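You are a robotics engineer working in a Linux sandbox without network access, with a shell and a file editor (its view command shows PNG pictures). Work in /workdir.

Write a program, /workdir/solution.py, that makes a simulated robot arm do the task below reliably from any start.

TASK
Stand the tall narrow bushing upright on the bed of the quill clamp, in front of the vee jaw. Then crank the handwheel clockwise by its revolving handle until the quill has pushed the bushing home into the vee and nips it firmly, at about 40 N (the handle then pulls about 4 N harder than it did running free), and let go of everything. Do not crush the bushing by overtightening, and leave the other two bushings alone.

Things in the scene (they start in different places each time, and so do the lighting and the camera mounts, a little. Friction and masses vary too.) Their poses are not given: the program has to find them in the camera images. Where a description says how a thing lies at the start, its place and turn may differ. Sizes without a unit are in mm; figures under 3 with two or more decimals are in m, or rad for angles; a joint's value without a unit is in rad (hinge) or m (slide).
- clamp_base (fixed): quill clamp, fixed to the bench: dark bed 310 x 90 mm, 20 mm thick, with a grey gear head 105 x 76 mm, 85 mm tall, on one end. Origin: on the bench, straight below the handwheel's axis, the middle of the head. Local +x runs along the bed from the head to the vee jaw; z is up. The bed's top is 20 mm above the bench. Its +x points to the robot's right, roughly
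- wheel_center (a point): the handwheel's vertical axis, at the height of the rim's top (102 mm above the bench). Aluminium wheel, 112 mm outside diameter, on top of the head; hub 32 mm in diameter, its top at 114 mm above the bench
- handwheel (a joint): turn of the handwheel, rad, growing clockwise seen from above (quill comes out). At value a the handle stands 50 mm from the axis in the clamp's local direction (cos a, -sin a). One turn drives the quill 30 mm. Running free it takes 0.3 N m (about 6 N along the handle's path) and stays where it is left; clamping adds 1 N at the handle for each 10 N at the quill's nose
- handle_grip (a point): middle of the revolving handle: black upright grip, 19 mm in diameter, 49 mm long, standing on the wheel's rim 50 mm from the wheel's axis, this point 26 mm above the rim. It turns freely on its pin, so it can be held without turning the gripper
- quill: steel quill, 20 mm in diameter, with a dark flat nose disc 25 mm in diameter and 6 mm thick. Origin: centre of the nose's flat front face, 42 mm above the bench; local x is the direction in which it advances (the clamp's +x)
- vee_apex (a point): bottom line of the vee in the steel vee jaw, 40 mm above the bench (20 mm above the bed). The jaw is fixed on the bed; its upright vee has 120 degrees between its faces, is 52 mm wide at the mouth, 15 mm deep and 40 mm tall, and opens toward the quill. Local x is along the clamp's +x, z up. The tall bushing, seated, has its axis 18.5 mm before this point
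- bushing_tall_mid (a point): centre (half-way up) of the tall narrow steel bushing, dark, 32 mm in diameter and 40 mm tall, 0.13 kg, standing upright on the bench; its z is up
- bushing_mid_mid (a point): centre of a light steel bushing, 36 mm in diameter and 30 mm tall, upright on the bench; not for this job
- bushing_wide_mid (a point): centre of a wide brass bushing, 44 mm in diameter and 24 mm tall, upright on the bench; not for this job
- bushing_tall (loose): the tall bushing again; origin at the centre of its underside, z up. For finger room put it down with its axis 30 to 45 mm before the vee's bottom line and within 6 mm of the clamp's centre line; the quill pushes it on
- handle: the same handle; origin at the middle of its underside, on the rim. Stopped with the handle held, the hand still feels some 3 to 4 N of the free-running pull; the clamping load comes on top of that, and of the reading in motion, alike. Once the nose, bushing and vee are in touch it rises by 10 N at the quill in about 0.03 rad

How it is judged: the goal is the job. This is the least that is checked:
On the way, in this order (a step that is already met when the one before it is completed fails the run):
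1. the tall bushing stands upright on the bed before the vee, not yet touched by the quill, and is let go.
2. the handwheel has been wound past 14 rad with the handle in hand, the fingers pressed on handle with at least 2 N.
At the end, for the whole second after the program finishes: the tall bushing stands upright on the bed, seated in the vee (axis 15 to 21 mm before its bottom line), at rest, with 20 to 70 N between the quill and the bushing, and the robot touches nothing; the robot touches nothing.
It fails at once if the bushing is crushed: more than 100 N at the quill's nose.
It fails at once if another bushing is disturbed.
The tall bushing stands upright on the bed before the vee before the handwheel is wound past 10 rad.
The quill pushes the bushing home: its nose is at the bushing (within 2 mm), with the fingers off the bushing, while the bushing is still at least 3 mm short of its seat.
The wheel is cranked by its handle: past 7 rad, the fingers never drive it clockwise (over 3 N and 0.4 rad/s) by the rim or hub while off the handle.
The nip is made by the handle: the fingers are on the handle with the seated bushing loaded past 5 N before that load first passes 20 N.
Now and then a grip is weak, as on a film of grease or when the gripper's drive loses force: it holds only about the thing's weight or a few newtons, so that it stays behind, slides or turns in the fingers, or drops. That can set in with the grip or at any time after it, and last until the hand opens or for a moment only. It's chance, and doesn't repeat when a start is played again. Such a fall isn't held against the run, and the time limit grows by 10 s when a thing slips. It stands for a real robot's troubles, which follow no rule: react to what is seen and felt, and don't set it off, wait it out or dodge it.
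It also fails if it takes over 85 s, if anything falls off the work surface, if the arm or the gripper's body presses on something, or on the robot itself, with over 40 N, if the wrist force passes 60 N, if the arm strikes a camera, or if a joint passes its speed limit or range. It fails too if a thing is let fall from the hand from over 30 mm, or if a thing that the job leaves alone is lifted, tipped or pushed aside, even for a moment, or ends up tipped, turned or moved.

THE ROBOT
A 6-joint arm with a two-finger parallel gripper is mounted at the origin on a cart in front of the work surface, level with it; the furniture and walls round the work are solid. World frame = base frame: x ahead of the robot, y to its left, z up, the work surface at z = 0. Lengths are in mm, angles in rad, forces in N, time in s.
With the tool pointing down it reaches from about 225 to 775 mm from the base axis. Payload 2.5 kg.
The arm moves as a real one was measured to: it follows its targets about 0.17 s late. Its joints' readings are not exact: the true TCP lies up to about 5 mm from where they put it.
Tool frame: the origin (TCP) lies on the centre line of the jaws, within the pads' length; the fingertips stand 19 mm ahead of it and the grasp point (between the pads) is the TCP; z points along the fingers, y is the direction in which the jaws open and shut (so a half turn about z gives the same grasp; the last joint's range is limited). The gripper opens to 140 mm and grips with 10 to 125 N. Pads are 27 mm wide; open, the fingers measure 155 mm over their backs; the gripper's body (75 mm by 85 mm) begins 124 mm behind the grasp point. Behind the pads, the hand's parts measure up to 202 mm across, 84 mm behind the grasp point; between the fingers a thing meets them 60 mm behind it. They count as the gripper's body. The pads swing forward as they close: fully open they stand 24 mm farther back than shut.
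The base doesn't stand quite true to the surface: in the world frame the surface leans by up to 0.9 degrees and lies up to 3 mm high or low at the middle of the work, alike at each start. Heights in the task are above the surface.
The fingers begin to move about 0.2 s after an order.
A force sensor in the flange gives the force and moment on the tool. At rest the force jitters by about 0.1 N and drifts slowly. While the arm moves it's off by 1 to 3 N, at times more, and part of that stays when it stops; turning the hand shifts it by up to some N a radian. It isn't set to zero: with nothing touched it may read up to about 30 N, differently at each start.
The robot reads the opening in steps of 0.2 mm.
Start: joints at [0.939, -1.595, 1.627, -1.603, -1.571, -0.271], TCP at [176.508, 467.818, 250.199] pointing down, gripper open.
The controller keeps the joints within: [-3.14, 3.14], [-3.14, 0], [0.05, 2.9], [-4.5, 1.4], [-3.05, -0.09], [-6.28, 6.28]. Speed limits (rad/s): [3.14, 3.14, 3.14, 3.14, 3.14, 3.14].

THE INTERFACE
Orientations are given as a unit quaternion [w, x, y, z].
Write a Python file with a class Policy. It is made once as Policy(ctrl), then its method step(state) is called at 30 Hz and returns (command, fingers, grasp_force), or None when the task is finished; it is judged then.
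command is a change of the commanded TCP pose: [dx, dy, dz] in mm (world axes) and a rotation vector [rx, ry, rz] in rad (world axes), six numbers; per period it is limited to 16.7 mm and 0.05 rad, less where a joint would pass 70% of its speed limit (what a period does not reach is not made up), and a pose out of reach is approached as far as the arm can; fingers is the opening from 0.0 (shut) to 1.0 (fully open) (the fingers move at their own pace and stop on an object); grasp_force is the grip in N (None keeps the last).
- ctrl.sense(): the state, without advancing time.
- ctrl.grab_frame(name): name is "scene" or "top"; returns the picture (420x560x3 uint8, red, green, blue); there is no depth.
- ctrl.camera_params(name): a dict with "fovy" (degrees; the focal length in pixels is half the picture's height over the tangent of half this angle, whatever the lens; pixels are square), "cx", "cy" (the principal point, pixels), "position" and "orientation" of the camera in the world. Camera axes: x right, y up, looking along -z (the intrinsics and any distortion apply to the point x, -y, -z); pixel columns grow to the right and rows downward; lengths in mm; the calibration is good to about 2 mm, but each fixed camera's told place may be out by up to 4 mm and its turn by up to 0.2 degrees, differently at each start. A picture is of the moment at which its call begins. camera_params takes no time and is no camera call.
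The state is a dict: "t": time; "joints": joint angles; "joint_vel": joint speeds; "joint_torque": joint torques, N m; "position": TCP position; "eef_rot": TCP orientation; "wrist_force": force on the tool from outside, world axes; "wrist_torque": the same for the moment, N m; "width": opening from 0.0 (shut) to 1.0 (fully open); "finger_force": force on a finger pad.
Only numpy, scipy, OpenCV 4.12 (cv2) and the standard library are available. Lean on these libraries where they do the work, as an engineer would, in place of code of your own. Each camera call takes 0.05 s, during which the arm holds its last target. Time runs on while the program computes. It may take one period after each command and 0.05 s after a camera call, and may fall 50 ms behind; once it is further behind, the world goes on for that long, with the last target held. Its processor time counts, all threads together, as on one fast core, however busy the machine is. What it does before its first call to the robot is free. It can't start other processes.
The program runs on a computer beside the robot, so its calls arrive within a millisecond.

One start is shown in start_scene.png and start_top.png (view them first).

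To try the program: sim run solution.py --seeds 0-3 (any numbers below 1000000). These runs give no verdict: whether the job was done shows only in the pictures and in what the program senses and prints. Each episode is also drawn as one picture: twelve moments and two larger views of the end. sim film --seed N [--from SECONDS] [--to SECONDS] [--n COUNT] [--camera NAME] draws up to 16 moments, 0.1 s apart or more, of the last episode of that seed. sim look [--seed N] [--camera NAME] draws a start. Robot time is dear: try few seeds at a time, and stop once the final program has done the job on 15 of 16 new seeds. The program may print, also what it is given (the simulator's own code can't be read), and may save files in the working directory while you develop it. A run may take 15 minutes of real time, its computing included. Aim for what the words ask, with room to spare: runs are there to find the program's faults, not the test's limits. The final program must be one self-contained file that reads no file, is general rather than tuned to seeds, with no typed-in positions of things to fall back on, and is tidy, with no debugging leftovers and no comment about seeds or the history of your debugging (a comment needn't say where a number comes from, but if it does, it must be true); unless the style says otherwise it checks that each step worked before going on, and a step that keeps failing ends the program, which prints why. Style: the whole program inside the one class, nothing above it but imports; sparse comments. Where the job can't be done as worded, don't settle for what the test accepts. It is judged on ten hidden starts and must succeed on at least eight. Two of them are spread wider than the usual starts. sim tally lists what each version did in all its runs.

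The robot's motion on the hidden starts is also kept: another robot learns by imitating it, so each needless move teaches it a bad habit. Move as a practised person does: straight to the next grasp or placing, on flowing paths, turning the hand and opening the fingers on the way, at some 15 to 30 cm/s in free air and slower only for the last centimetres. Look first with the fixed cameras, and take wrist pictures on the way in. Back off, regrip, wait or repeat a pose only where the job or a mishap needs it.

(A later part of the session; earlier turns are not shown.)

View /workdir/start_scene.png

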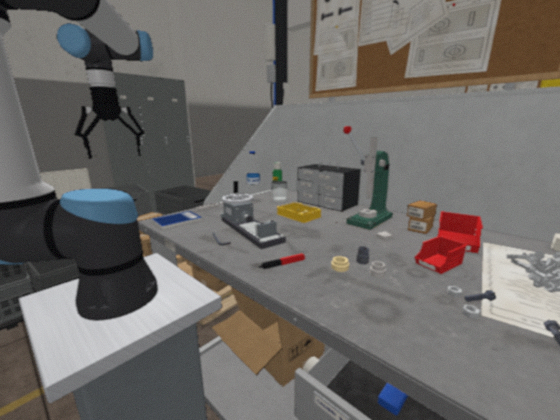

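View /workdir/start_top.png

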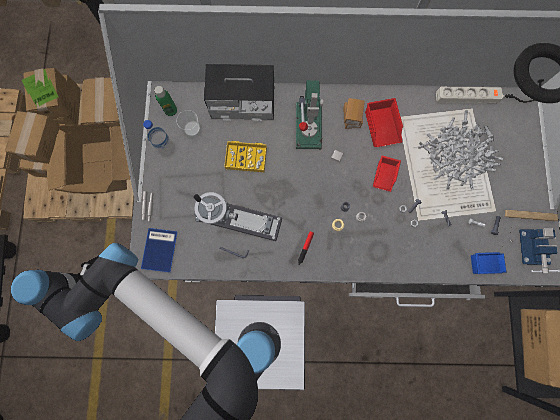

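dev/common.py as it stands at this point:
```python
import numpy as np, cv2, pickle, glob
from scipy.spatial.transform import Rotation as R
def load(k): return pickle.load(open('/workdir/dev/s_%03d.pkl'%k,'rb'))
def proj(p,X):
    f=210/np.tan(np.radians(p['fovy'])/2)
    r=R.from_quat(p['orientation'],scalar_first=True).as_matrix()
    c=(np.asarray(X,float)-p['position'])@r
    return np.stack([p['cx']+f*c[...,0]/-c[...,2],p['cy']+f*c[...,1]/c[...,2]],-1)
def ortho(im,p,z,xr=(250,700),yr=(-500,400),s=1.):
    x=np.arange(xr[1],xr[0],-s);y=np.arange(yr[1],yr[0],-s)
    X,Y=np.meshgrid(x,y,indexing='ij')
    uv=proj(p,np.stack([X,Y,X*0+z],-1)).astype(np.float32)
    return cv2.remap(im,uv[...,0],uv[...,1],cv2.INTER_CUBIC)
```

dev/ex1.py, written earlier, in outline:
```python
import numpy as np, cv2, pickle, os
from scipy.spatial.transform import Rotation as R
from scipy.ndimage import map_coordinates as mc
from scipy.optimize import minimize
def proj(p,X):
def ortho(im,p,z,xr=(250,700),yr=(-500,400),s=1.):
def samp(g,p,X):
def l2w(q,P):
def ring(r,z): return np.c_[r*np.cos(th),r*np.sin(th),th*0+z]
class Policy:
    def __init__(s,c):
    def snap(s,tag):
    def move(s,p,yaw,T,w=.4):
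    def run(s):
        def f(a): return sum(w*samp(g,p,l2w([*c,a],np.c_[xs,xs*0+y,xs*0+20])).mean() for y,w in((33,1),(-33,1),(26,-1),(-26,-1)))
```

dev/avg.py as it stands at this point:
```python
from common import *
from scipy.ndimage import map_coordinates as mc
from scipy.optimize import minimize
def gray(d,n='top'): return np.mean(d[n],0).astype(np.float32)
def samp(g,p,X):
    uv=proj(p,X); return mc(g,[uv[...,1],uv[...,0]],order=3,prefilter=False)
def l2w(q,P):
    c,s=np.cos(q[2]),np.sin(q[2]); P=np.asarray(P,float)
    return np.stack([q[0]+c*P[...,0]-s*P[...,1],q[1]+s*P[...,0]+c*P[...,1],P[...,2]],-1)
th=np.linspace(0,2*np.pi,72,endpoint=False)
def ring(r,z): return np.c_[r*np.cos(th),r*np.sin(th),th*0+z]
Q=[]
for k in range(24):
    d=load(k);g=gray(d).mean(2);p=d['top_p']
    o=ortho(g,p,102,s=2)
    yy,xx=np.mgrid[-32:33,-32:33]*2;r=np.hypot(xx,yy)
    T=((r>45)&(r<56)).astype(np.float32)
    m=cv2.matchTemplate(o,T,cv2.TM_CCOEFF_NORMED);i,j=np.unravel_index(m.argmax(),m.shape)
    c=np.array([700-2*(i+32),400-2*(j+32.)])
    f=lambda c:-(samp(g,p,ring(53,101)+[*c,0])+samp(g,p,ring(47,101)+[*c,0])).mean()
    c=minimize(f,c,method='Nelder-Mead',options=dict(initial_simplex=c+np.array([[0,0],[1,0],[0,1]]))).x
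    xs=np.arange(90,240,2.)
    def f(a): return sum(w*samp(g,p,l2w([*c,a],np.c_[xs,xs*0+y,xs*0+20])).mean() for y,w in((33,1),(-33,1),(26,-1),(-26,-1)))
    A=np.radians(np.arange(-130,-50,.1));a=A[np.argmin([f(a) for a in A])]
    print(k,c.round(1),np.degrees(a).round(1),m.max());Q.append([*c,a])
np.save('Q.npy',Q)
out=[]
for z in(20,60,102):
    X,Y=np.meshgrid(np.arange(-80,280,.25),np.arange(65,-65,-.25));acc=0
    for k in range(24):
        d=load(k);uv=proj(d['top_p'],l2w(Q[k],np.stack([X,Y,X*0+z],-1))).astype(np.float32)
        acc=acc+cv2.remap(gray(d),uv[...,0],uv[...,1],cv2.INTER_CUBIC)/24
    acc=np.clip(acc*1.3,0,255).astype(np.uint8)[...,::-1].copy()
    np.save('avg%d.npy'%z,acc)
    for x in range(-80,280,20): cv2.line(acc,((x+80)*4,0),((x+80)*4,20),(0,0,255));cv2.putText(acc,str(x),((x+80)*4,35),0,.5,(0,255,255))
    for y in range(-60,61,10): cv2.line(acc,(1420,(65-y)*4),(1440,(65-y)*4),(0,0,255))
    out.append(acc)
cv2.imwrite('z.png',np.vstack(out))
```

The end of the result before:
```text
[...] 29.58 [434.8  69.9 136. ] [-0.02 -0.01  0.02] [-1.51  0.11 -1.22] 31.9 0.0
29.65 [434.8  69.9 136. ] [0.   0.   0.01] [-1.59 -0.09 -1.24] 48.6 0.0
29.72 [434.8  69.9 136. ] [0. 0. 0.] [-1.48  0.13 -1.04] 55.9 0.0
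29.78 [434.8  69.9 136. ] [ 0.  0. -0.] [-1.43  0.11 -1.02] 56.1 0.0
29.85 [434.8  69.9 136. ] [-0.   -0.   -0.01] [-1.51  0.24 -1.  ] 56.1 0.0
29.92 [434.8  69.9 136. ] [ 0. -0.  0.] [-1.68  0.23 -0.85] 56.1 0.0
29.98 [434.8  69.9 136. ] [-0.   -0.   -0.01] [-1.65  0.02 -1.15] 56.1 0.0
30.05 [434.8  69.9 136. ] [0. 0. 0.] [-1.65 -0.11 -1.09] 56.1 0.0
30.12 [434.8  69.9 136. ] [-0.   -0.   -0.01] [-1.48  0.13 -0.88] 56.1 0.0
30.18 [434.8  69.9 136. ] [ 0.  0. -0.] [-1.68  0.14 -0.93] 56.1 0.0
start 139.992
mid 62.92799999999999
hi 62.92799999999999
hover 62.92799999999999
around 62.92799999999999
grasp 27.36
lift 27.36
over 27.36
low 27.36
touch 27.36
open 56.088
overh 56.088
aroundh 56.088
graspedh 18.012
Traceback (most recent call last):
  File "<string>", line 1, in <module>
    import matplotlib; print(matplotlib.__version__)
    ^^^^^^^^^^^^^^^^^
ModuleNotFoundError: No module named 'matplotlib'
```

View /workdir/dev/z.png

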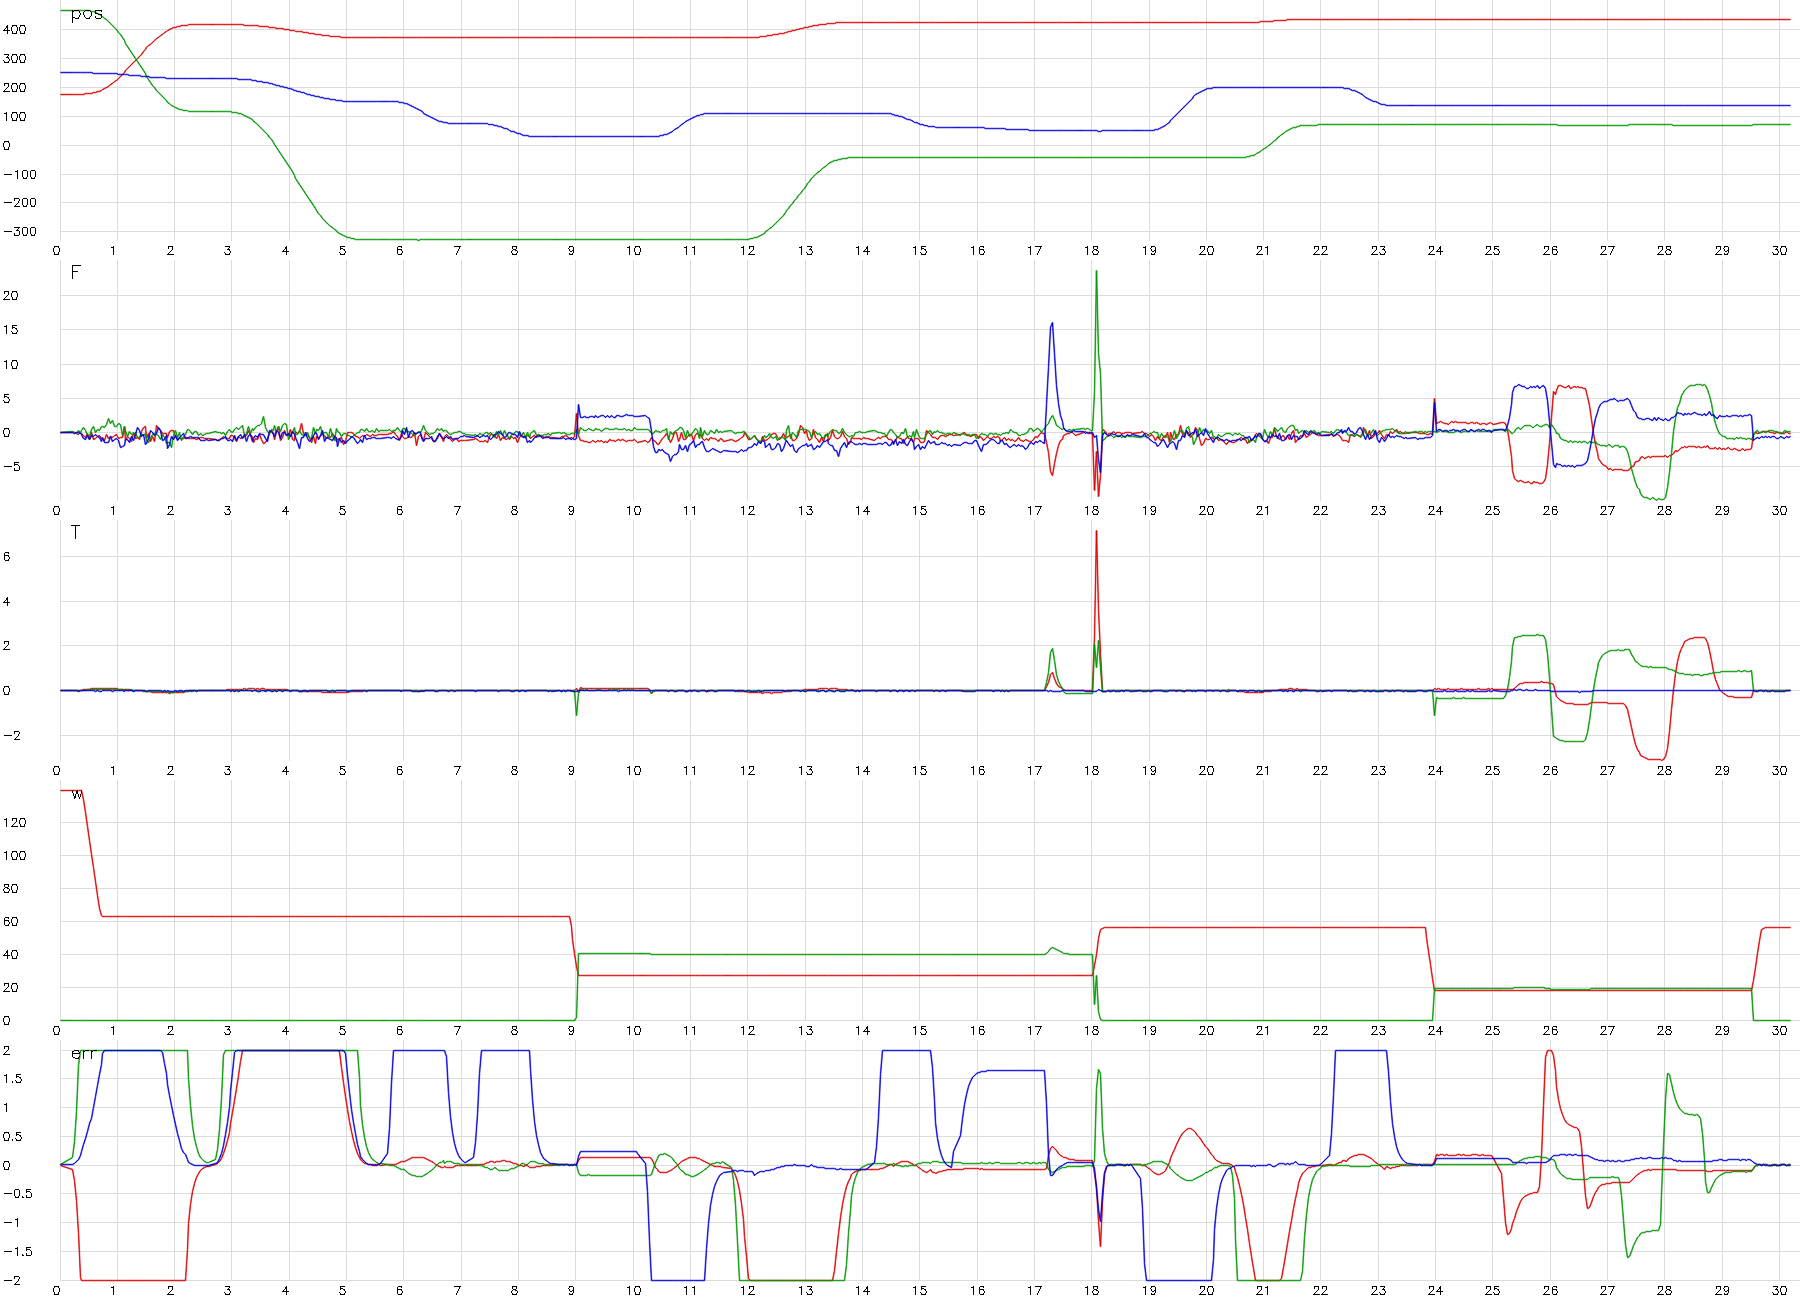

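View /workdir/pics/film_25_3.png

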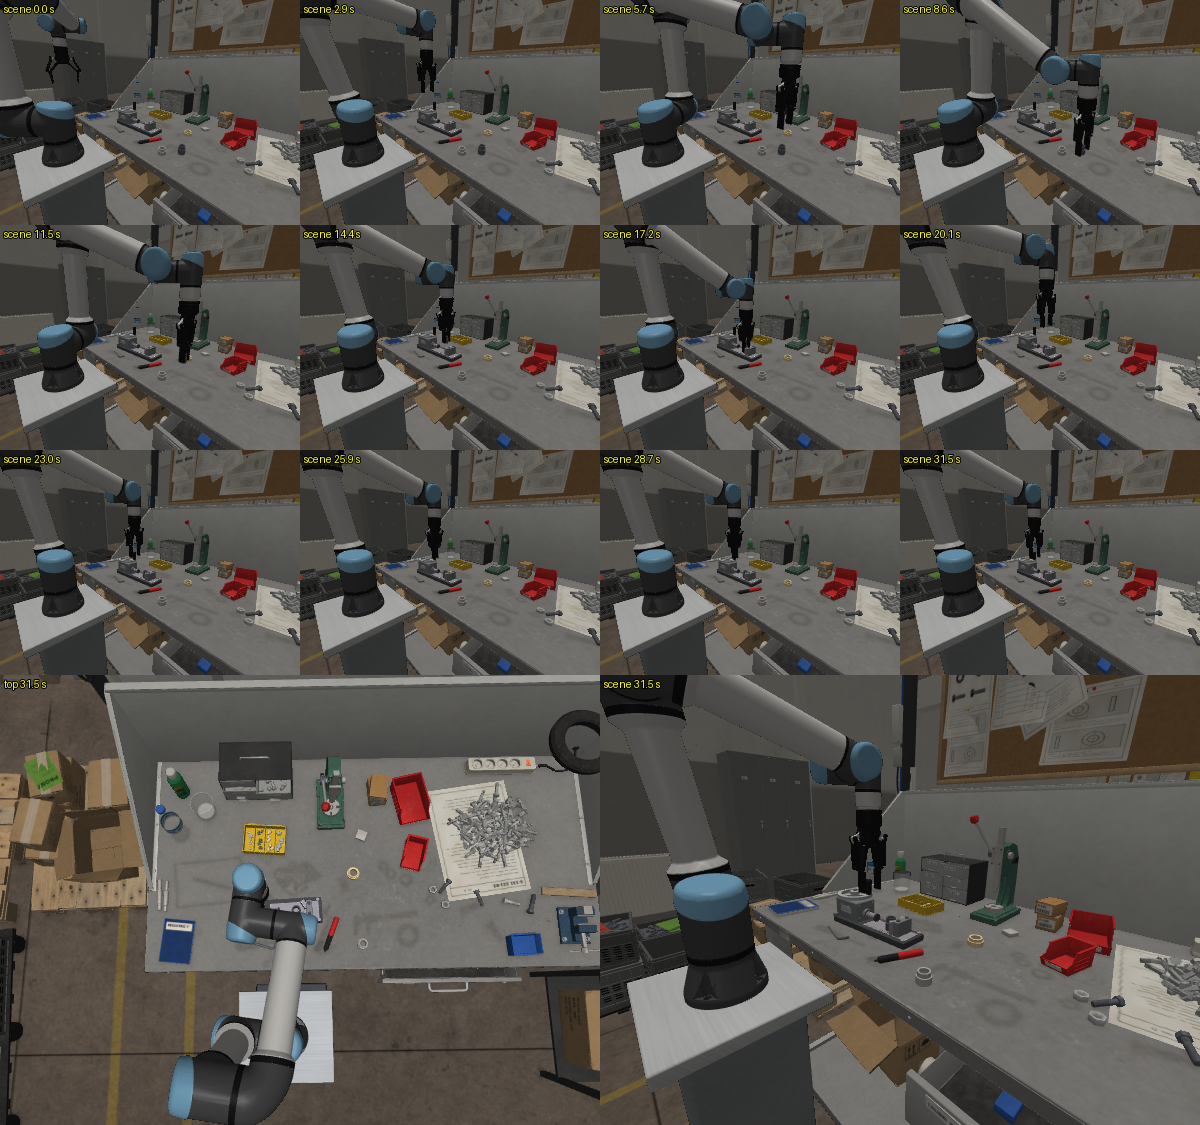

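```bash
cd /workdir/dev; cat > cap.py <<'E'
from common import *
from scipy.ndimage import map_coordinates as mc
from scipy.optimize import least_squares
import sys
def back(p,uv,z):
    f=210/np.tan(np.radians(p['fovy'])/2)
    r=R.from_quat(p['orientation'],scalar_first=True).as_matrix();uv=np.asarray(uv,float)
    d=np.stack([(uv[...,0]-p['cx'])/f,-(uv[...,1]-p['cy'])/f,-np.ones(uv.shape[:-1])],-1)@r.T
    return p['position']+d*((z-p['position'][2])/d[...,2])[...,None]
def cap(im,p,st,H=375):
    c=st['position']+[0,0,H];im=im.astype(np.float32)
    b=im[...,2]-im[...,0]
    th=np.linspace(0,2*np.pi,60,endpoint=False);rr=np.arange(15,60,.25)
    for it in range(2):
        X=c+np.stack([np.outer(np.cos(th),rr),np.outer(np.sin(th),rr),np.zeros((60,len(rr)))],-1)
        uv=proj(p,X);v=mc(b,[uv[...,1],uv[...,0]],order=1,mode='nearest')
        lv=np.median(v[:,:20]);i=(v<lv*.5).argmax(1);E=X[np.arange(60),i,:2]
        r=least_squares(lambda q:np.linalg.norm(E-q[:2],axis=1)-q[2],[*c[:2],39],loss='soft_l1',f_scale=.5)
        c=np.r_[r.x[:2],c[2]]
    return c[:2]-st['position'][:2],r.x[2],np.std(r.fun)
if __name__=='__main__':
  np.set_printoptions(precision=2,suppress=True)
  d=pickle.load(open('e_000.pkl','rb'))
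  for P in d['pics']: print(P['tag'],P['st']['position'],*[cap(P['top'],d['P']['top'],P['st'],H) for H in(350,375)])
  for k in range(24):
    s=load(k);print(k,cap(s['top'][0],s['top_p'],s['st']))
  q=d['info']['q']
  from ex1 import l2w
  X,Y=np.meshgrid(np.arange(-80,280,.25),np.arange(65,-65,-.25))
  uv=proj(d['P']['top'],l2w(q,np.stack([X,Y,X*0+40],-1))).astype(np.float32)
  acc=cv2.remap(d['pics'][-1]['top'],uv[...,0],uv[...,1],cv2.INTER_CUBIC)[...,::-1].copy()
  for x in range(-80,280,20): cv2.line(acc,((x+80)*4,250),((x+80)*4,270),(0,0,255));cv2.putText(acc,str(x),((x+80)*4,35),0,.5,(0,255,255))
  a=cv2.resize(d['pics'][0]['top'][220:360,0:180,::-1],None,fx=8,fy=8,interpolation=cv2.INTER_CUBIC)
  cv2.imwrite('z.png',np.vstack([acc,a]))
E
python3 cap.py
```

View /workdir/dev/z.png

```text
start [176.51 467.82 250.2 ] (array([0.43, 8.91]), np.float64(36.85631098054591), np.float64(1.4307495123009681)) (array([ 0.91, -5.49]), np.float64(35.89129993891492), np.float64(1.4134418120719556))
mid [417.19 116.73 230.  ] (array([4.32, 0.35]), np.float64(37.484023481604034), np.float64(0.8674915547130426)) (array([-1.55, -4.41]), np.float64(36.54933008442484), np.float64(0.8123852644676686))
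hi [ 372.   -327.98  150.  ] (array([ 1.74, -7.76]), np.float64(37.854835502187356), np.float64(0.964295164398225)) (array([-2.49, -1.38]), np.float64(36.956292326610146), np.float64(0.9507997867382245))
hover [ 372.   -327.99   75.03] (array([ 1.23, -7.37]), np.float64(37.75065706554115), np.float64(0.7249146201785228)) (array([-2.7 , -1.39]), np.float64(36.91138064516914), np.float64(0.7104801350518603))
around [ 372.   -328.     29.02] (array([ 1.05, -7.29]), np.float64(37.70028028848455), np.float64(0.7015472622901373)) (array([-2.78, -1.56]), np.float64(36.91195796226987), np.float64(0.6731302793858762))
grasp [ 372.13 -328.18   29.23] (array([ 0.89, -7.11]), np.float64(37.74562567371609), np.float64(0.7064157870652054)) (array([-2.89, -1.39]), np.float64(36.94362440209436), np.float64(0.695850637777232))
lift [ 371.96 -327.94  109.87] (array([ 1.4 , -7.59]), np.float64(37.974003822067516), np.float64(0.7710370662420192)) (array([-2.7 , -1.45]), np.float64(37.08747747463405), np.float64(0.7613465117100792))
over [424.39 -43.13 109.92] (array([ 2.72, -3.33]), np.float64(37.732894540823246), np.float64(0.7644106875882678)) (array([-2.62, -3.85]), np.float64(36.86873266548515), np.float64(0.746117994787991))
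low [424.39 -43.1   61.94] (array([ 2.51, -3.25]), np.float64(37.51402778643923), np.float64(0.5878297892868715)) (array([-2.6 , -3.74]), np.float64(36.6992899448298), np.float64(0.5827318394065704))
touch [424.48 -43.12  49.59] (array([ 2.03, -3.36]), np.float64(37.59542067349392), np.float64(0.6719856849694689)) (array([-3.03, -3.81]), np.float64(36.75914800757152), np.float64(0.6453543275638733))
open [424.4  -43.1   49.55] (array([ 2.01, -3.42]), np.float64(37.61208542889401), np.float64(0.7092452774575461)) (array([-3.04, -3.9 ]), np.float64(36.80971987784374), np.float64(0.6652769665706854))
overh [434.8   69.87 200.  ] (array([ 4.14, -0.72]), np.float64(37.50835013267128), np.float64(0.862447144447807)) (array([-1.95, -4.16]), np.float64(36.56797070703429), np.float64(0.8428291901063363))
aroundh [434.8   69.9  136.02] (array([ 3.23, -1.38]), np.float64(37.759167138962994), np.float64(0.7400103684530839)) (array([-2.51, -4.6 ]), np.float64(36.88908948197066), np.float64(0.7136876785147834))
graspedh [434.98  69.91 136.11] (array([ 3.12, -1.36]), np.float64(37.71121063349059), np.float64(0.8785338844002043)) (array([-2.59, -4.59]), np.float64(36.820897590999195), np.float64(0.8441751557847252))
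0 (array([-0.34, -2.2 ]), np.float64(37.44448242463436), np.float64(2.163895557254421))
1 (array([ 5.68, -0.97]), np.float64(35.500836812126664), np.float64(0.829934052605864))
2 (array([ 1.18, -5.14]), np.float64(35.62965941542944), np.float64(1.3484808257136598))
3 (array([4.63, 0.77]), np.float64(34.811945366975), np.float64(0.7943428230211504))
4 (array([ 0.85, -0.5 ]), np.float64(35.16833928682192), np.float64(0.5132027393217485))
5 (array([ 2.42, -3.02]), np.float64(35.5046287365686), np.float64(1.133586608234476))
6 (array([-0.69, -3.28]), np.float64(35.27461664281604), np.float64(0.6152605984222835))
7 (array([-2.17, -4.08]), np.float64(35.399301178853065), np.float64(0.7859797555669592))
8 (array([5.99, 0.03]), np.float64(35.33885515409502), np.float64(0.584209389286201))
9 (array([ 1.03, -3.86]), np.float64(35.364127391023544), np.float64(0.7242420142927609))
10 (array([-2.35, -2.77]), np.float64(34.82094337890799), np.float64(0.9767196801259413))
11 (array([ 1.52, -4.64]), np.float64(37.42732153347842), np.float64(1.9367930905741972))
12 (array([ 2.24, -0.61]), np.float64(35.30629283234717), np.float64(0.4690205237372538))
13 (array([ 5.37, -0.87]), np.float64(35.97623169099507), np.float64(1.3703619370370863))
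14 (array([-2.71,  0.29]), np.float64(36.84773362445597), np.float64(2.275579813905723))
15 (array([ 1.97, -0.9 ]), np.float64(35.669553790973936), np.float64(0.7954171637520231))
16 (array([-1.41, -5.31]), np.float64(35.642055474883655), np.float64(0.6993995172042065))
17 (array([-0.91, -1.02]), np.float64(35.133047403256306), np.float64(1.0288082526793696))
18 (array([ 2.77, -1.02]), np.float64(35.426419287331484), np.float64(1.4447222625046094))
19 (array([1.7, 0.4]), np.float64(35.62232371857805), np.float64(1.6541078409783083))
20 (array([ -0.31, -10.18]), np.float64(38.22609208114652), np.float64(2.1372712559770886))
21 (array([4.61, 3.11]), np.float64(35.619316190199164), np.float64(0.5464326176042545))
22 (array([ 0.03, -4.73]), np.float64(35.4070083536824), np.float64(0.6221687018088902))
23 (array([ 3.88, -3.97]), np.float64(35.011844752050436), np.float64(1.283727332853149))
```

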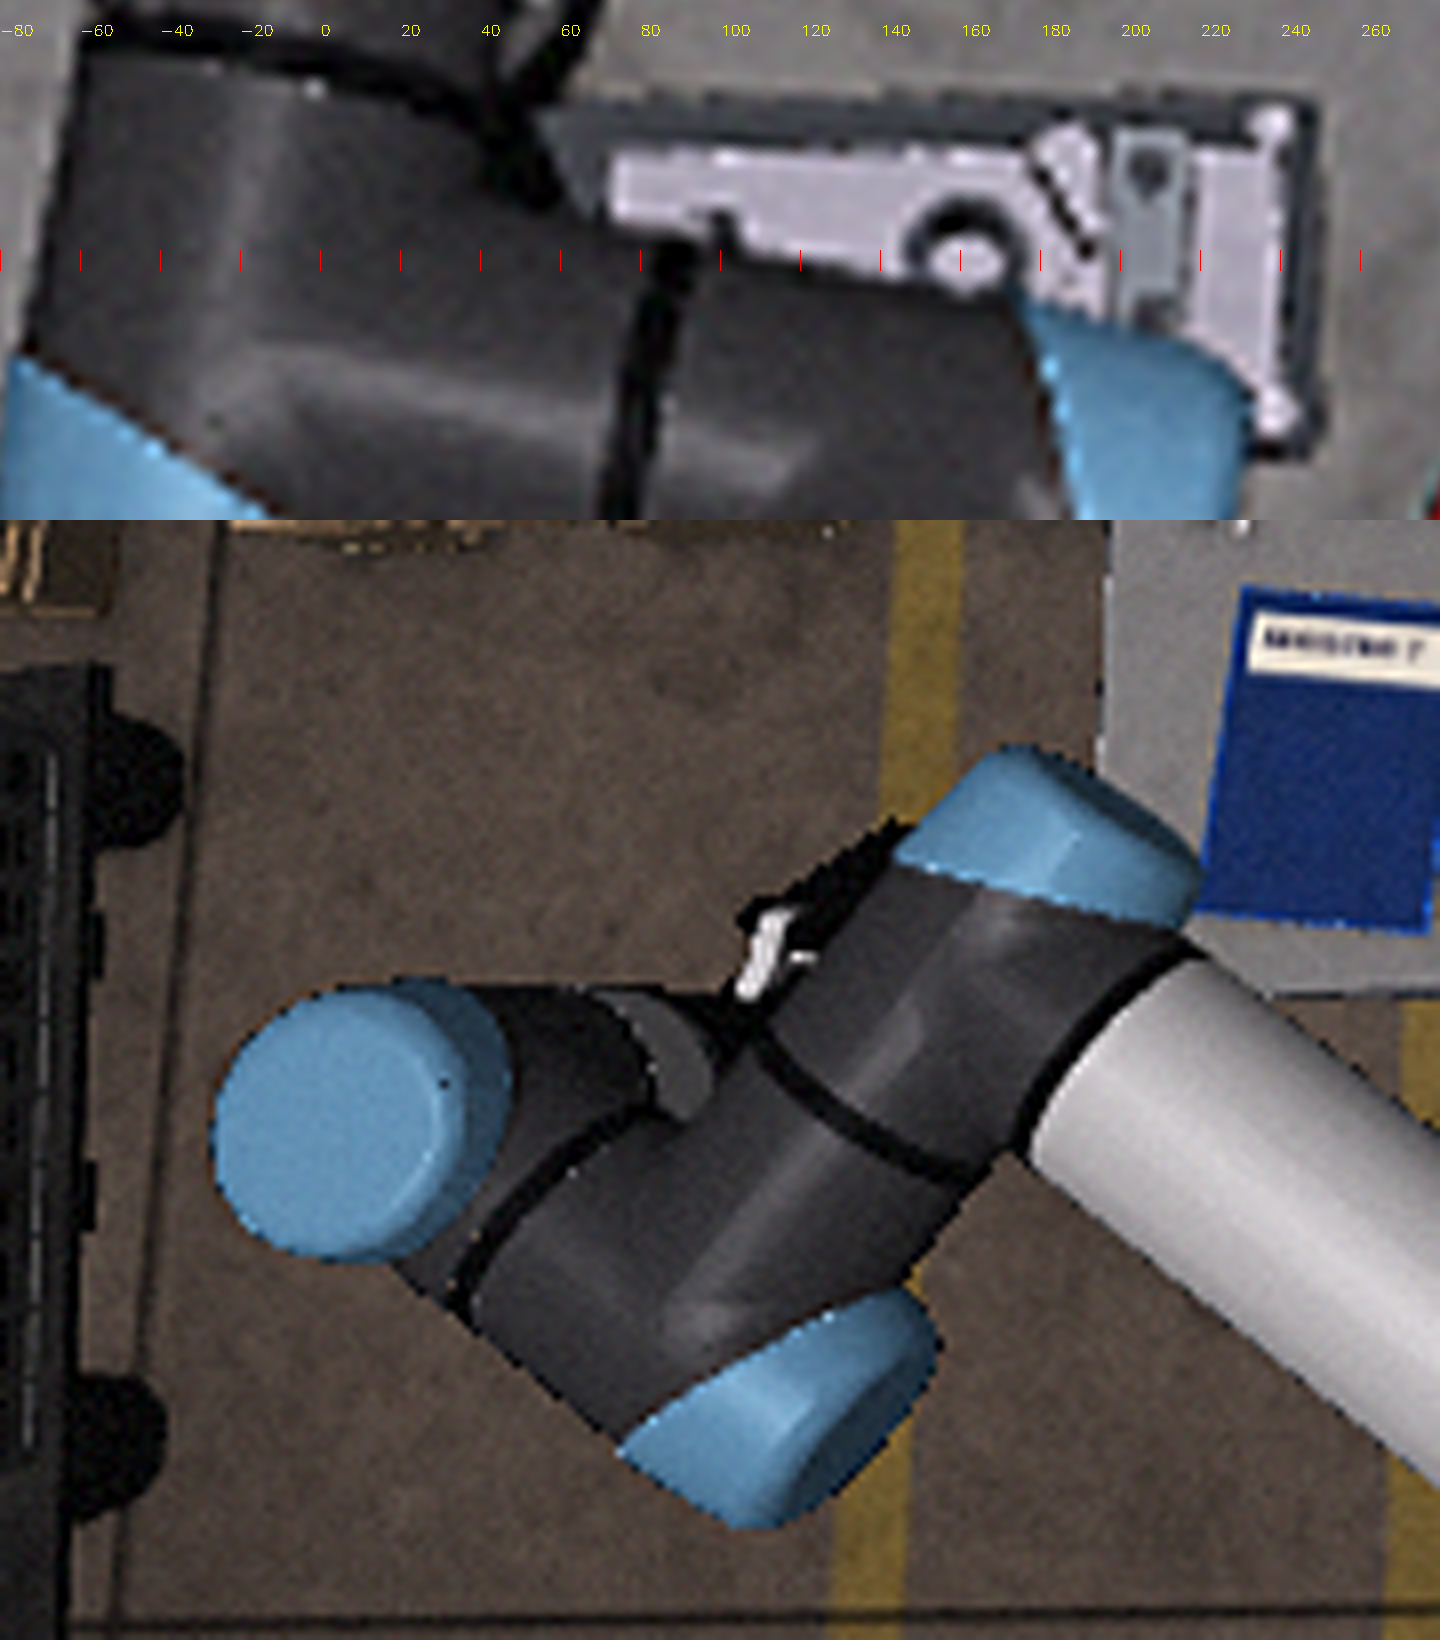

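```bash
cd /workdir/dev; cat > fit.py <<'E'
from common import *
from scipy.ndimage import map_coordinates as mc
from scipy.optimize import minimize
from ex1 import l2w,samp
np.set_printoptions(precision=2,suppress=True,linewidth=150)
Q=np.load('Q.npy')
th=np.linspace(0,2*np.pi,60,endpoint=False)
def edges():
    P=[];N=[]
    for r,s in((56,-1),(44,1)):
        P.append(np.c_[r*np.cos(th),r*np.sin(th),th*0+99]);N.append(s*np.c_[np.cos(th),np.sin(th),th*0])
    x=np.arange(76,172,3.)
    for s in(1,-1):
        P.append(np.c_[x,x*0+31*s,x*0+20]);N.append(np.c_[x*0,x*0-s,x*0])
    y=np.arange(-28,29,2.)
    P.append(np.c_[y*0+240,y,y*0+20]);N.append(np.c_[y*0-1,y*0,y*0])
    y=y[abs(y)>17]
    P.append(np.c_[y*0+70,y,y*0+20]);N.append(np.c_[y*0+1,y*0,y*0])
    return P,N
Ps,Ns=edges();P=np.vstack(Ps);N=np.vstack(Ns)
L=[];Q2=[];acc=0
for k in range(24):
    d=load(k);im=np.mean(d['top'],0).astype(np.float32);g=im.mean(2);p=d['top_p']
    f=lambda q:-(samp(g,p,l2w(q*[1,1,.01],P+2*N))-samp(g,p,l2w(q*[1,1,.01],P-2*N))).mean()
    q0=Q[k]*[1,1,100];q=minimize(f,q0,method='Nelder-Mead',options=dict(initial_simplex=q0+np.vstack([np.zeros(3),np.eye(3)]),xatol=.02,fatol=.01)).x*[1,1,.01]
    Q2.append(q);o=np.arange(-4,4,.1)
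    off=[o[np.argmax([(samp(g,p,l2w(q,a+(e+2)*n))-samp(g,p,l2w(q,a+(e-2)*n))).mean() for e in o])] for a,n in zip(Ps,Ns)]
    xs=np.arange(195,228,.1);pr=sum(samp(g,p,l2w(q,np.c_[xs,xs*0+y,xs*0+61])) for y in(-19,-17,-15,15,17,19))
    pr=np.convolve(pr,np.ones(50),'same')[30:-30]
    print(k,q-Q[k],np.array(off),xs[30:-30][pr.argmin()].round(1))
    X,Y=np.meshgrid(np.arange(160,255,.25),np.arange(50,-50,-.25))
    uv=proj(p,l2w(q,np.stack([X,Y,X*0+60],-1))).astype(np.float32)
    a=cv2.remap(im,uv[...,0],uv[...,1],cv2.INTER_CUBIC);a=np.clip(a/np.percentile(a,90)*220,0,255).astype(np.uint8)[...,::-1].copy()
    for x in range(170,250,10): cv2.line(a,((x-160)*4,190),((x-160)*4,210 if x!=200 else 240),(0,0,255))
    L.append(a)
np.save('Q2.npy',Q2)
cv2.imwrite('z.png',np.vstack([np.hstack(L[i*5:i*5+5]) for i in range(4)]))
E
python3 fit.py
```

View /workdir/dev/z.png

```text
0 [0.33 0.23 0.  ] [ 0.2  0.3  0.1  0.   0.3 -0.1] 209.2
1 [ 0.32 -0.16 -0.  ] [ 0.1  0.4  0.  -0.1 -0.5  0.3] 218.2
2 [ 0.17 -0.28 -0.  ] [ 0.2  0.6 -0.2 -0.2 -0.5  0.2] 206.6
3 [ 0.07 -0.24 -0.  ] [ 0.2  0.7  0.  -0.1 -0.7  0.4] 214.4
4 [ 0.22  0.24 -0.  ] [ 0.3  0.3  0.2  0.  -0.2  0.1] 213.9
5 [0.18 0.14 0.  ] [ 0.2  0.3  0.   0.  -0.1  0.3] 204.9
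6 [ 0.17 -0.28  0.  ] [ 0.2  0.6  0.3  0.  -0.5  0.4] 220.0
7 [0.12 0.   0.  ] [ 0.   0.5  0.1  0.  -0.4  0.3] 209.2
8 [0.25 0.14 0.  ] [ 0.1  0.6  0.1 -0.1 -0.4 -0.1] 216.2
9 [0.39 0.18 0.  ] [ 0.   0.1  0.1 -0.1 -0.3  0. ] 219.1
10 [ 0.12 -0.03  0.  ] [ 0.2  0.4  0.2  0.  -0.3  0.3] 207.0
11 [ 0.29  0.09 -0.  ] [ 0.1  0.2  0.2  0.1 -0.1  0.2] 212.4
12 [0.2  0.17 0.  ] [ 0.   0.5  0.1  0.  -0.3  0.3] 209.5
13 [ 0.16 -0.07  0.  ] [-0.1  0.6  0.  -0.1 -0.7  0.1] 206.1
14 [ 0.25 -0.04  0.  ] [-0.1  0.4  0.1 -0.1 -0.2  0.1] 215.1
15 [ 0.3  -0.25 -0.  ] [ 0.2  0.5  0.4  0.4 -0.8  0.4] 213.5
16 [0.25 0.1  0.  ] [ 0.   0.5  0.2  0.  -0.5  0. ] 214.9
17 [0.19 0.01 0.  ] [0.2 0.5 0.3 0.  0.1 0.2] 208.5
18 [ 0.39 -0.08 -0.  ] [ 0.2  0.1  0.2  0.1 -0.3  0.5] 220.1
19 [0.29 0.09 0.  ] [ 0.1  0.2  0.2  0.  -0.4  0.2] 221.0
20 [ 0.24 -0.13  0.  ] [-0.3 -0.2  0.   0.  -0.1  0.5] 210.4
21 [ 0.05 -0.19  0.  ] [-0.1  0.8  0.1 -0.1 -0.9  0. ] 214.8
22 [0.04 0.01 0.  ] [ 0.   0.7  0.1  0.  -0.2  0.5] 211.5
23 [ 0.17 -0.27  0.  ] [-0.1  0.1  0.1 -0.1 -0.4  0. ] 216.0
```

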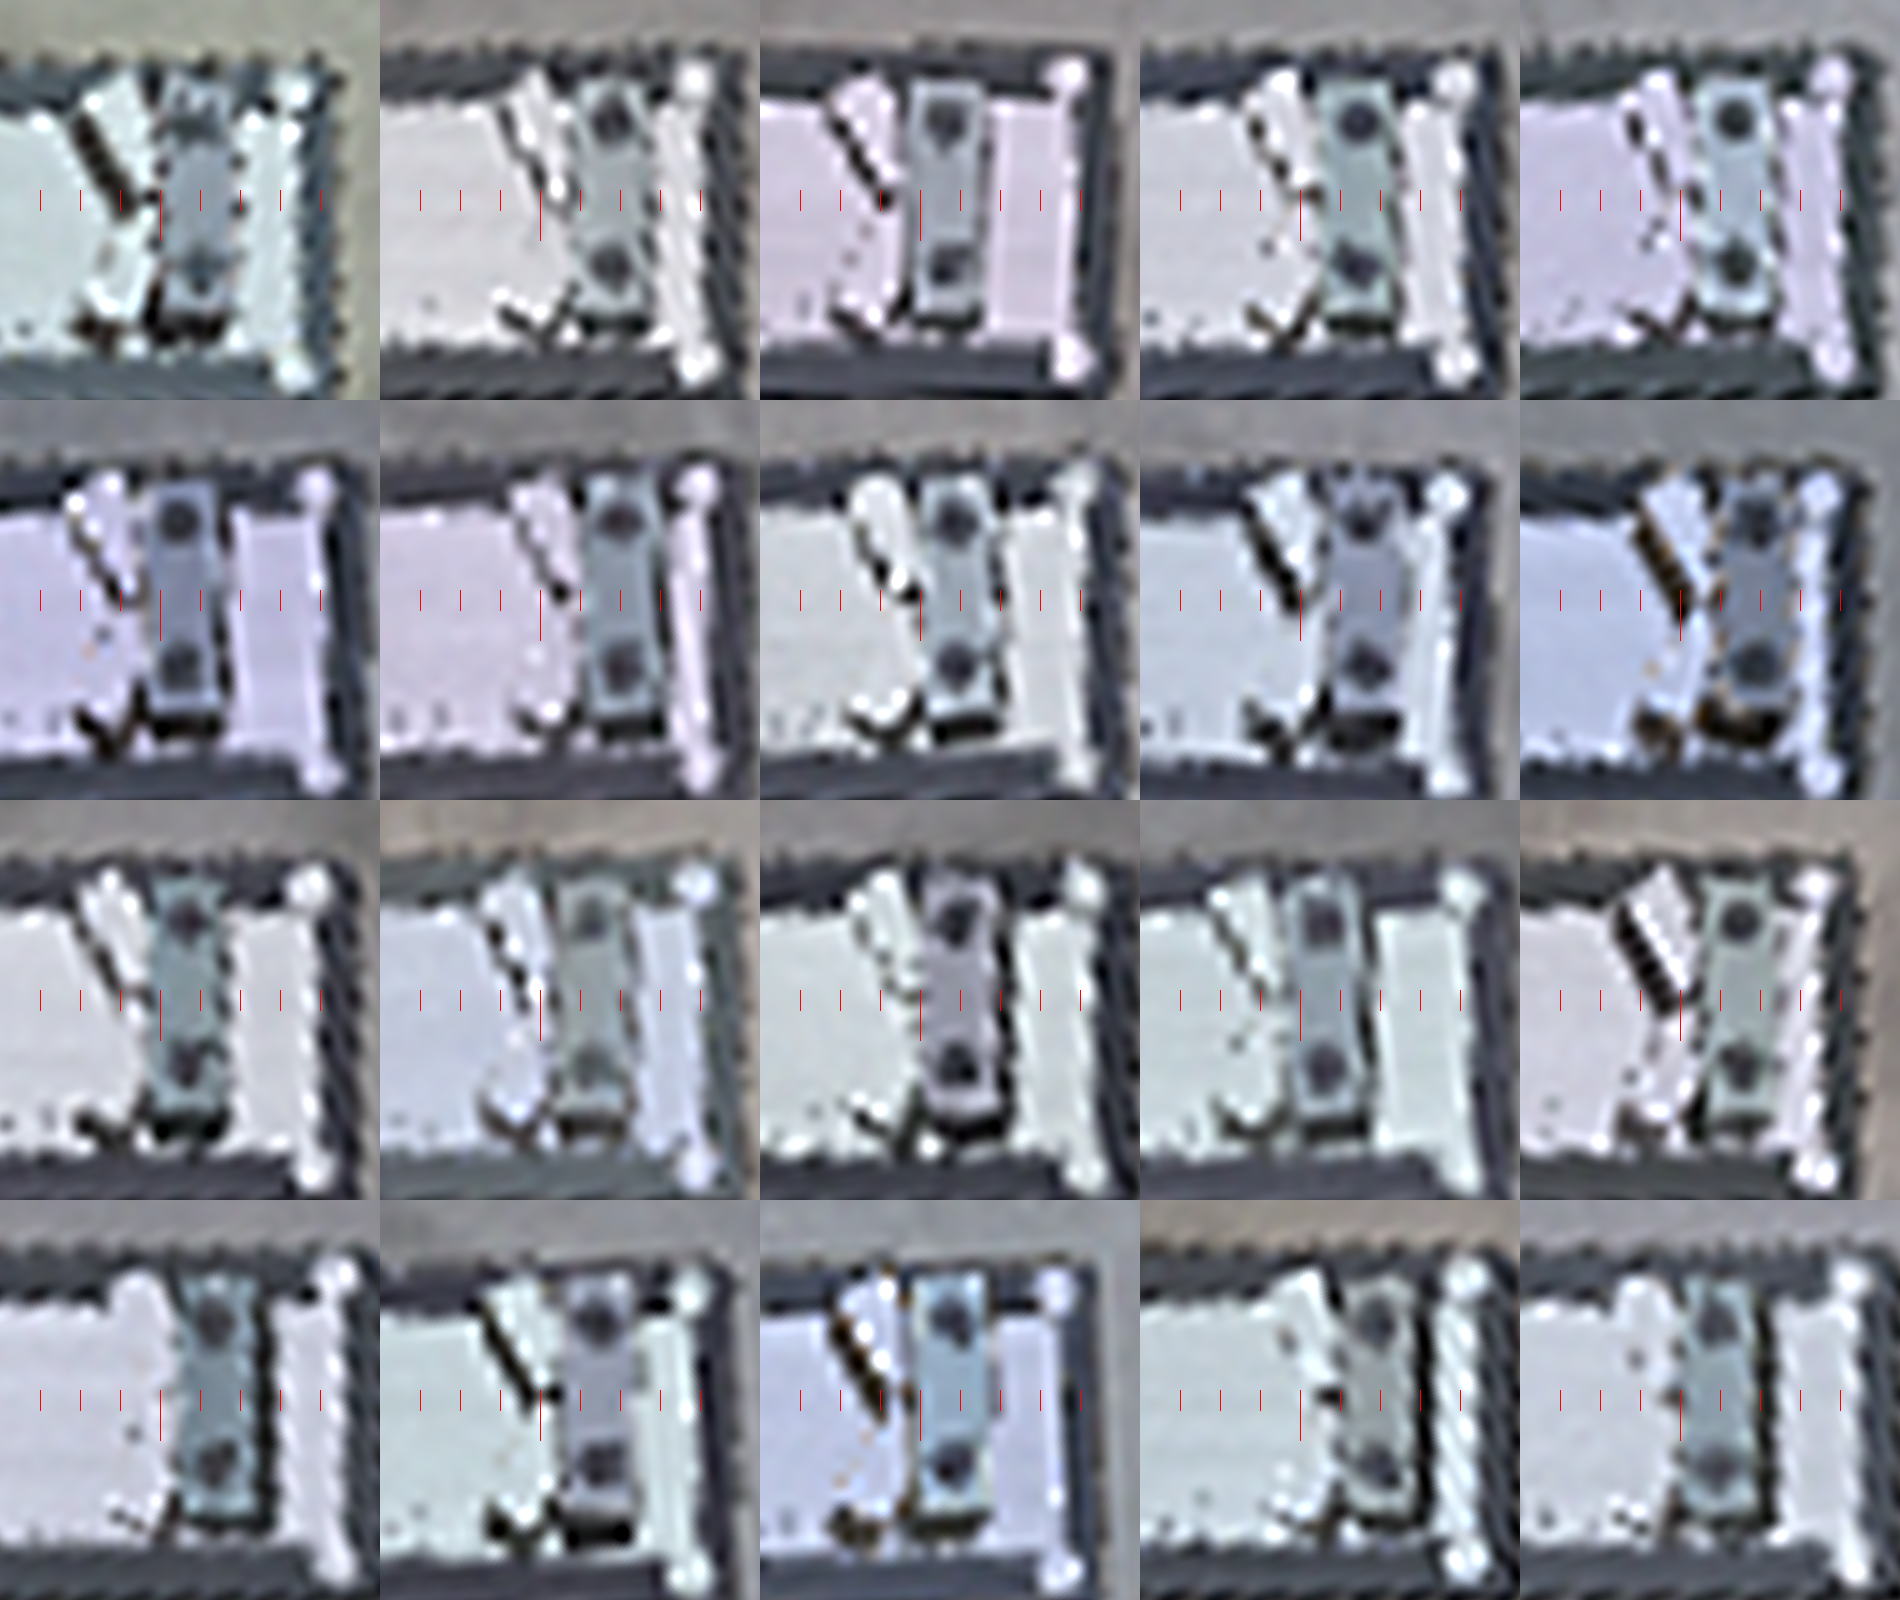

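```bash
cd /workdir/dev; python3 -c "
from common import *;from cap import back
from scipy.optimize import least_squares
from scipy.signal import lfilter
np.set_printoptions(precision=3,suppress=True,linewidth=200)
d=pickle.load(open('e_000.pkl','rb'));L=d['log'];g=lambda k:np.array([l[k] for l in L])
t=g('t');F=g('wrist_force');T=g('wrist_torque');m=(t>24.2)&(t<29.5)
print(np.polyfit(F[m,1],T[m,0],1),np.polyfit(F[m,0],T[m,1],1))
m=(t>19)&(t<23.5);print(F[m].std(0),T[m].std(0))
P=g('position');C=g('cmd');tt=np.arange(0,t[-1],.002);m=(t>11.5)&(t<14.2)
def f(q):
    c=np.interp(tt-q[0],t,C[:,1]);a=.002/q[1];y=lfilter([a],[1,a-1],c-c[0])+c[0];return np.interp(t[m],tt,y)-P[m,1]
r=least_squares(f,[.08,.08]);print(r.x,r.fun.std())
for l in L:
  if 8.6<l['t']<9.3 or 17.8<l['t']<18.3: print(round(l['t'],2),l['f'],l['width']*140,l['finger_force'],l['wrist_force'])
s=load(2)
for n in('top','scene'):
  im=s[n][0].astype(int);r=(im[...,0]>2*im[...,1]+10)&(im[...,0]>60);k,lab,st,c=cv2.connectedComponentsWithStats(r.astype(np.uint8))
  for i in range(1,k):
    if 25<st[i,4]<100: print(n,st[i],[back(s[n+'_p'],c[i],z) for z in (250,300,330,360)])
"
```

```text
[ 0.328 -0.036] [-0.332  1.881]
[0.542 0.517 0.6  ] [0.031 0.008 0.007]
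[0.098 0.095] 0.049098564245649325
8.72 0 62.92799999999999 0.0 [4.927 0.214 0.105]
8.75 0 62.92799999999999 0.0 [5.325 0.011 0.096]
8.78 0 62.92799999999999 0.0 [5.223 0.21  0.273]
8.82 0 62.92799999999999 0.0 [ 5.372  0.056 -0.095]
8.85 0 62.92799999999999 0.0 [ 5.239 -0.103  0.154]
8.88 0 62.92799999999999 0.0 [ 5.027 -0.076  0.038]
8.92 0 57.0 0.0 [5.151 0.117 0.009]
8.95 0 49.02 0.0 [4.992 0.104 0.175]
8.98 0 40.583999999999996 0.0 [5.328 0.043 0.013]
9.02 0 32.376 1.324731923868967 [8.626 0.68  0.169]
9.05 0 27.36 40.35308334729052 [ 5.449 -0.043  5.064]
9.08 0 27.36 40.328322522109374 [4.691 0.999 3.132]
9.12 0 27.36 40.3460663864098 [4.745 0.618 3.232]
9.15 0 27.36 40.346537519217236 [4.571 0.538 3.371]
9.18 0 27.36 40.34569671435747 [4.603 0.57  3.159]
9.22 0 27.36 40.34569909534184 [4.459 0.757 3.225]
9.25 0 27.36 40.345620473090094 [4.447 0.712 3.347]
9.28 0 27.36 40.34598731363076 [4.736 0.571 3.286]
17.85 0.4 27.36 40.111617553077394 [5.933 0.742 1.192]
17.88 0.4 27.36 40.10991498134899 [6.014 0.578 0.871]
17.92 0.4 27.36 40.11195523178458 [5.919 0.781 0.976]
17.95 0.4 27.36 40.11008601882395 [5.751 0.742 0.988]
17.98 0.4 27.36 40.110634152498506 [5.769 0.551 0.915]
18.02 0.4 27.36 40.11019910613754 [5.688 0.46  0.987]
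18.05 0.4 33.059999999999995 9.491231309211798 [-2.65   6.046  0.264]
18.08 0.4 40.128 27.22831016579221 [ 3.065 23.939  0.499]
18.12 0.4 49.476 5.282639669776472 [-3.52  11.733 -3.013]
18.15 0.4 55.175999999999995 0.3678609849885106 [-0.456  8.882 -4.82 ]
18.18 0.4 55.85999999999999 0.0 [ 6.364 -1.     0.541]
18.22 0.4 56.088 0.0 [ 6.2   -0.825  0.962]
18.25 0.4 56.088 0.0 [ 5.669 -0.395  0.617]
18.28 0.4 56.088 0.0 [ 5.644 -0.335  0.515]
top [303 118   9   9  58] [array([ 715.304, -142.983,  250.   ]), array([ 695.238, -140.079,  300.   ]), array([ 683.199, -138.337,  330.   ]), array([ 671.159, -136.595,  360.   ])]
top [310 227  10  19  95] [array([ 341.301, -158.13 ,  250.   ]), array([ 335.683, -154.642,  300.   ]), array([ 332.313, -152.549,  330.   ]), array([ 328.942, -150.455,  360.   ])]
scene [350 128   7   7  39] [array([3598.517, 1630.517,  250.   ]), array([1928.204,  622.106,  300.   ]), array([926.016,  17.059, 330.   ]), array([ -76.171, -587.988,  360.   ])]
```

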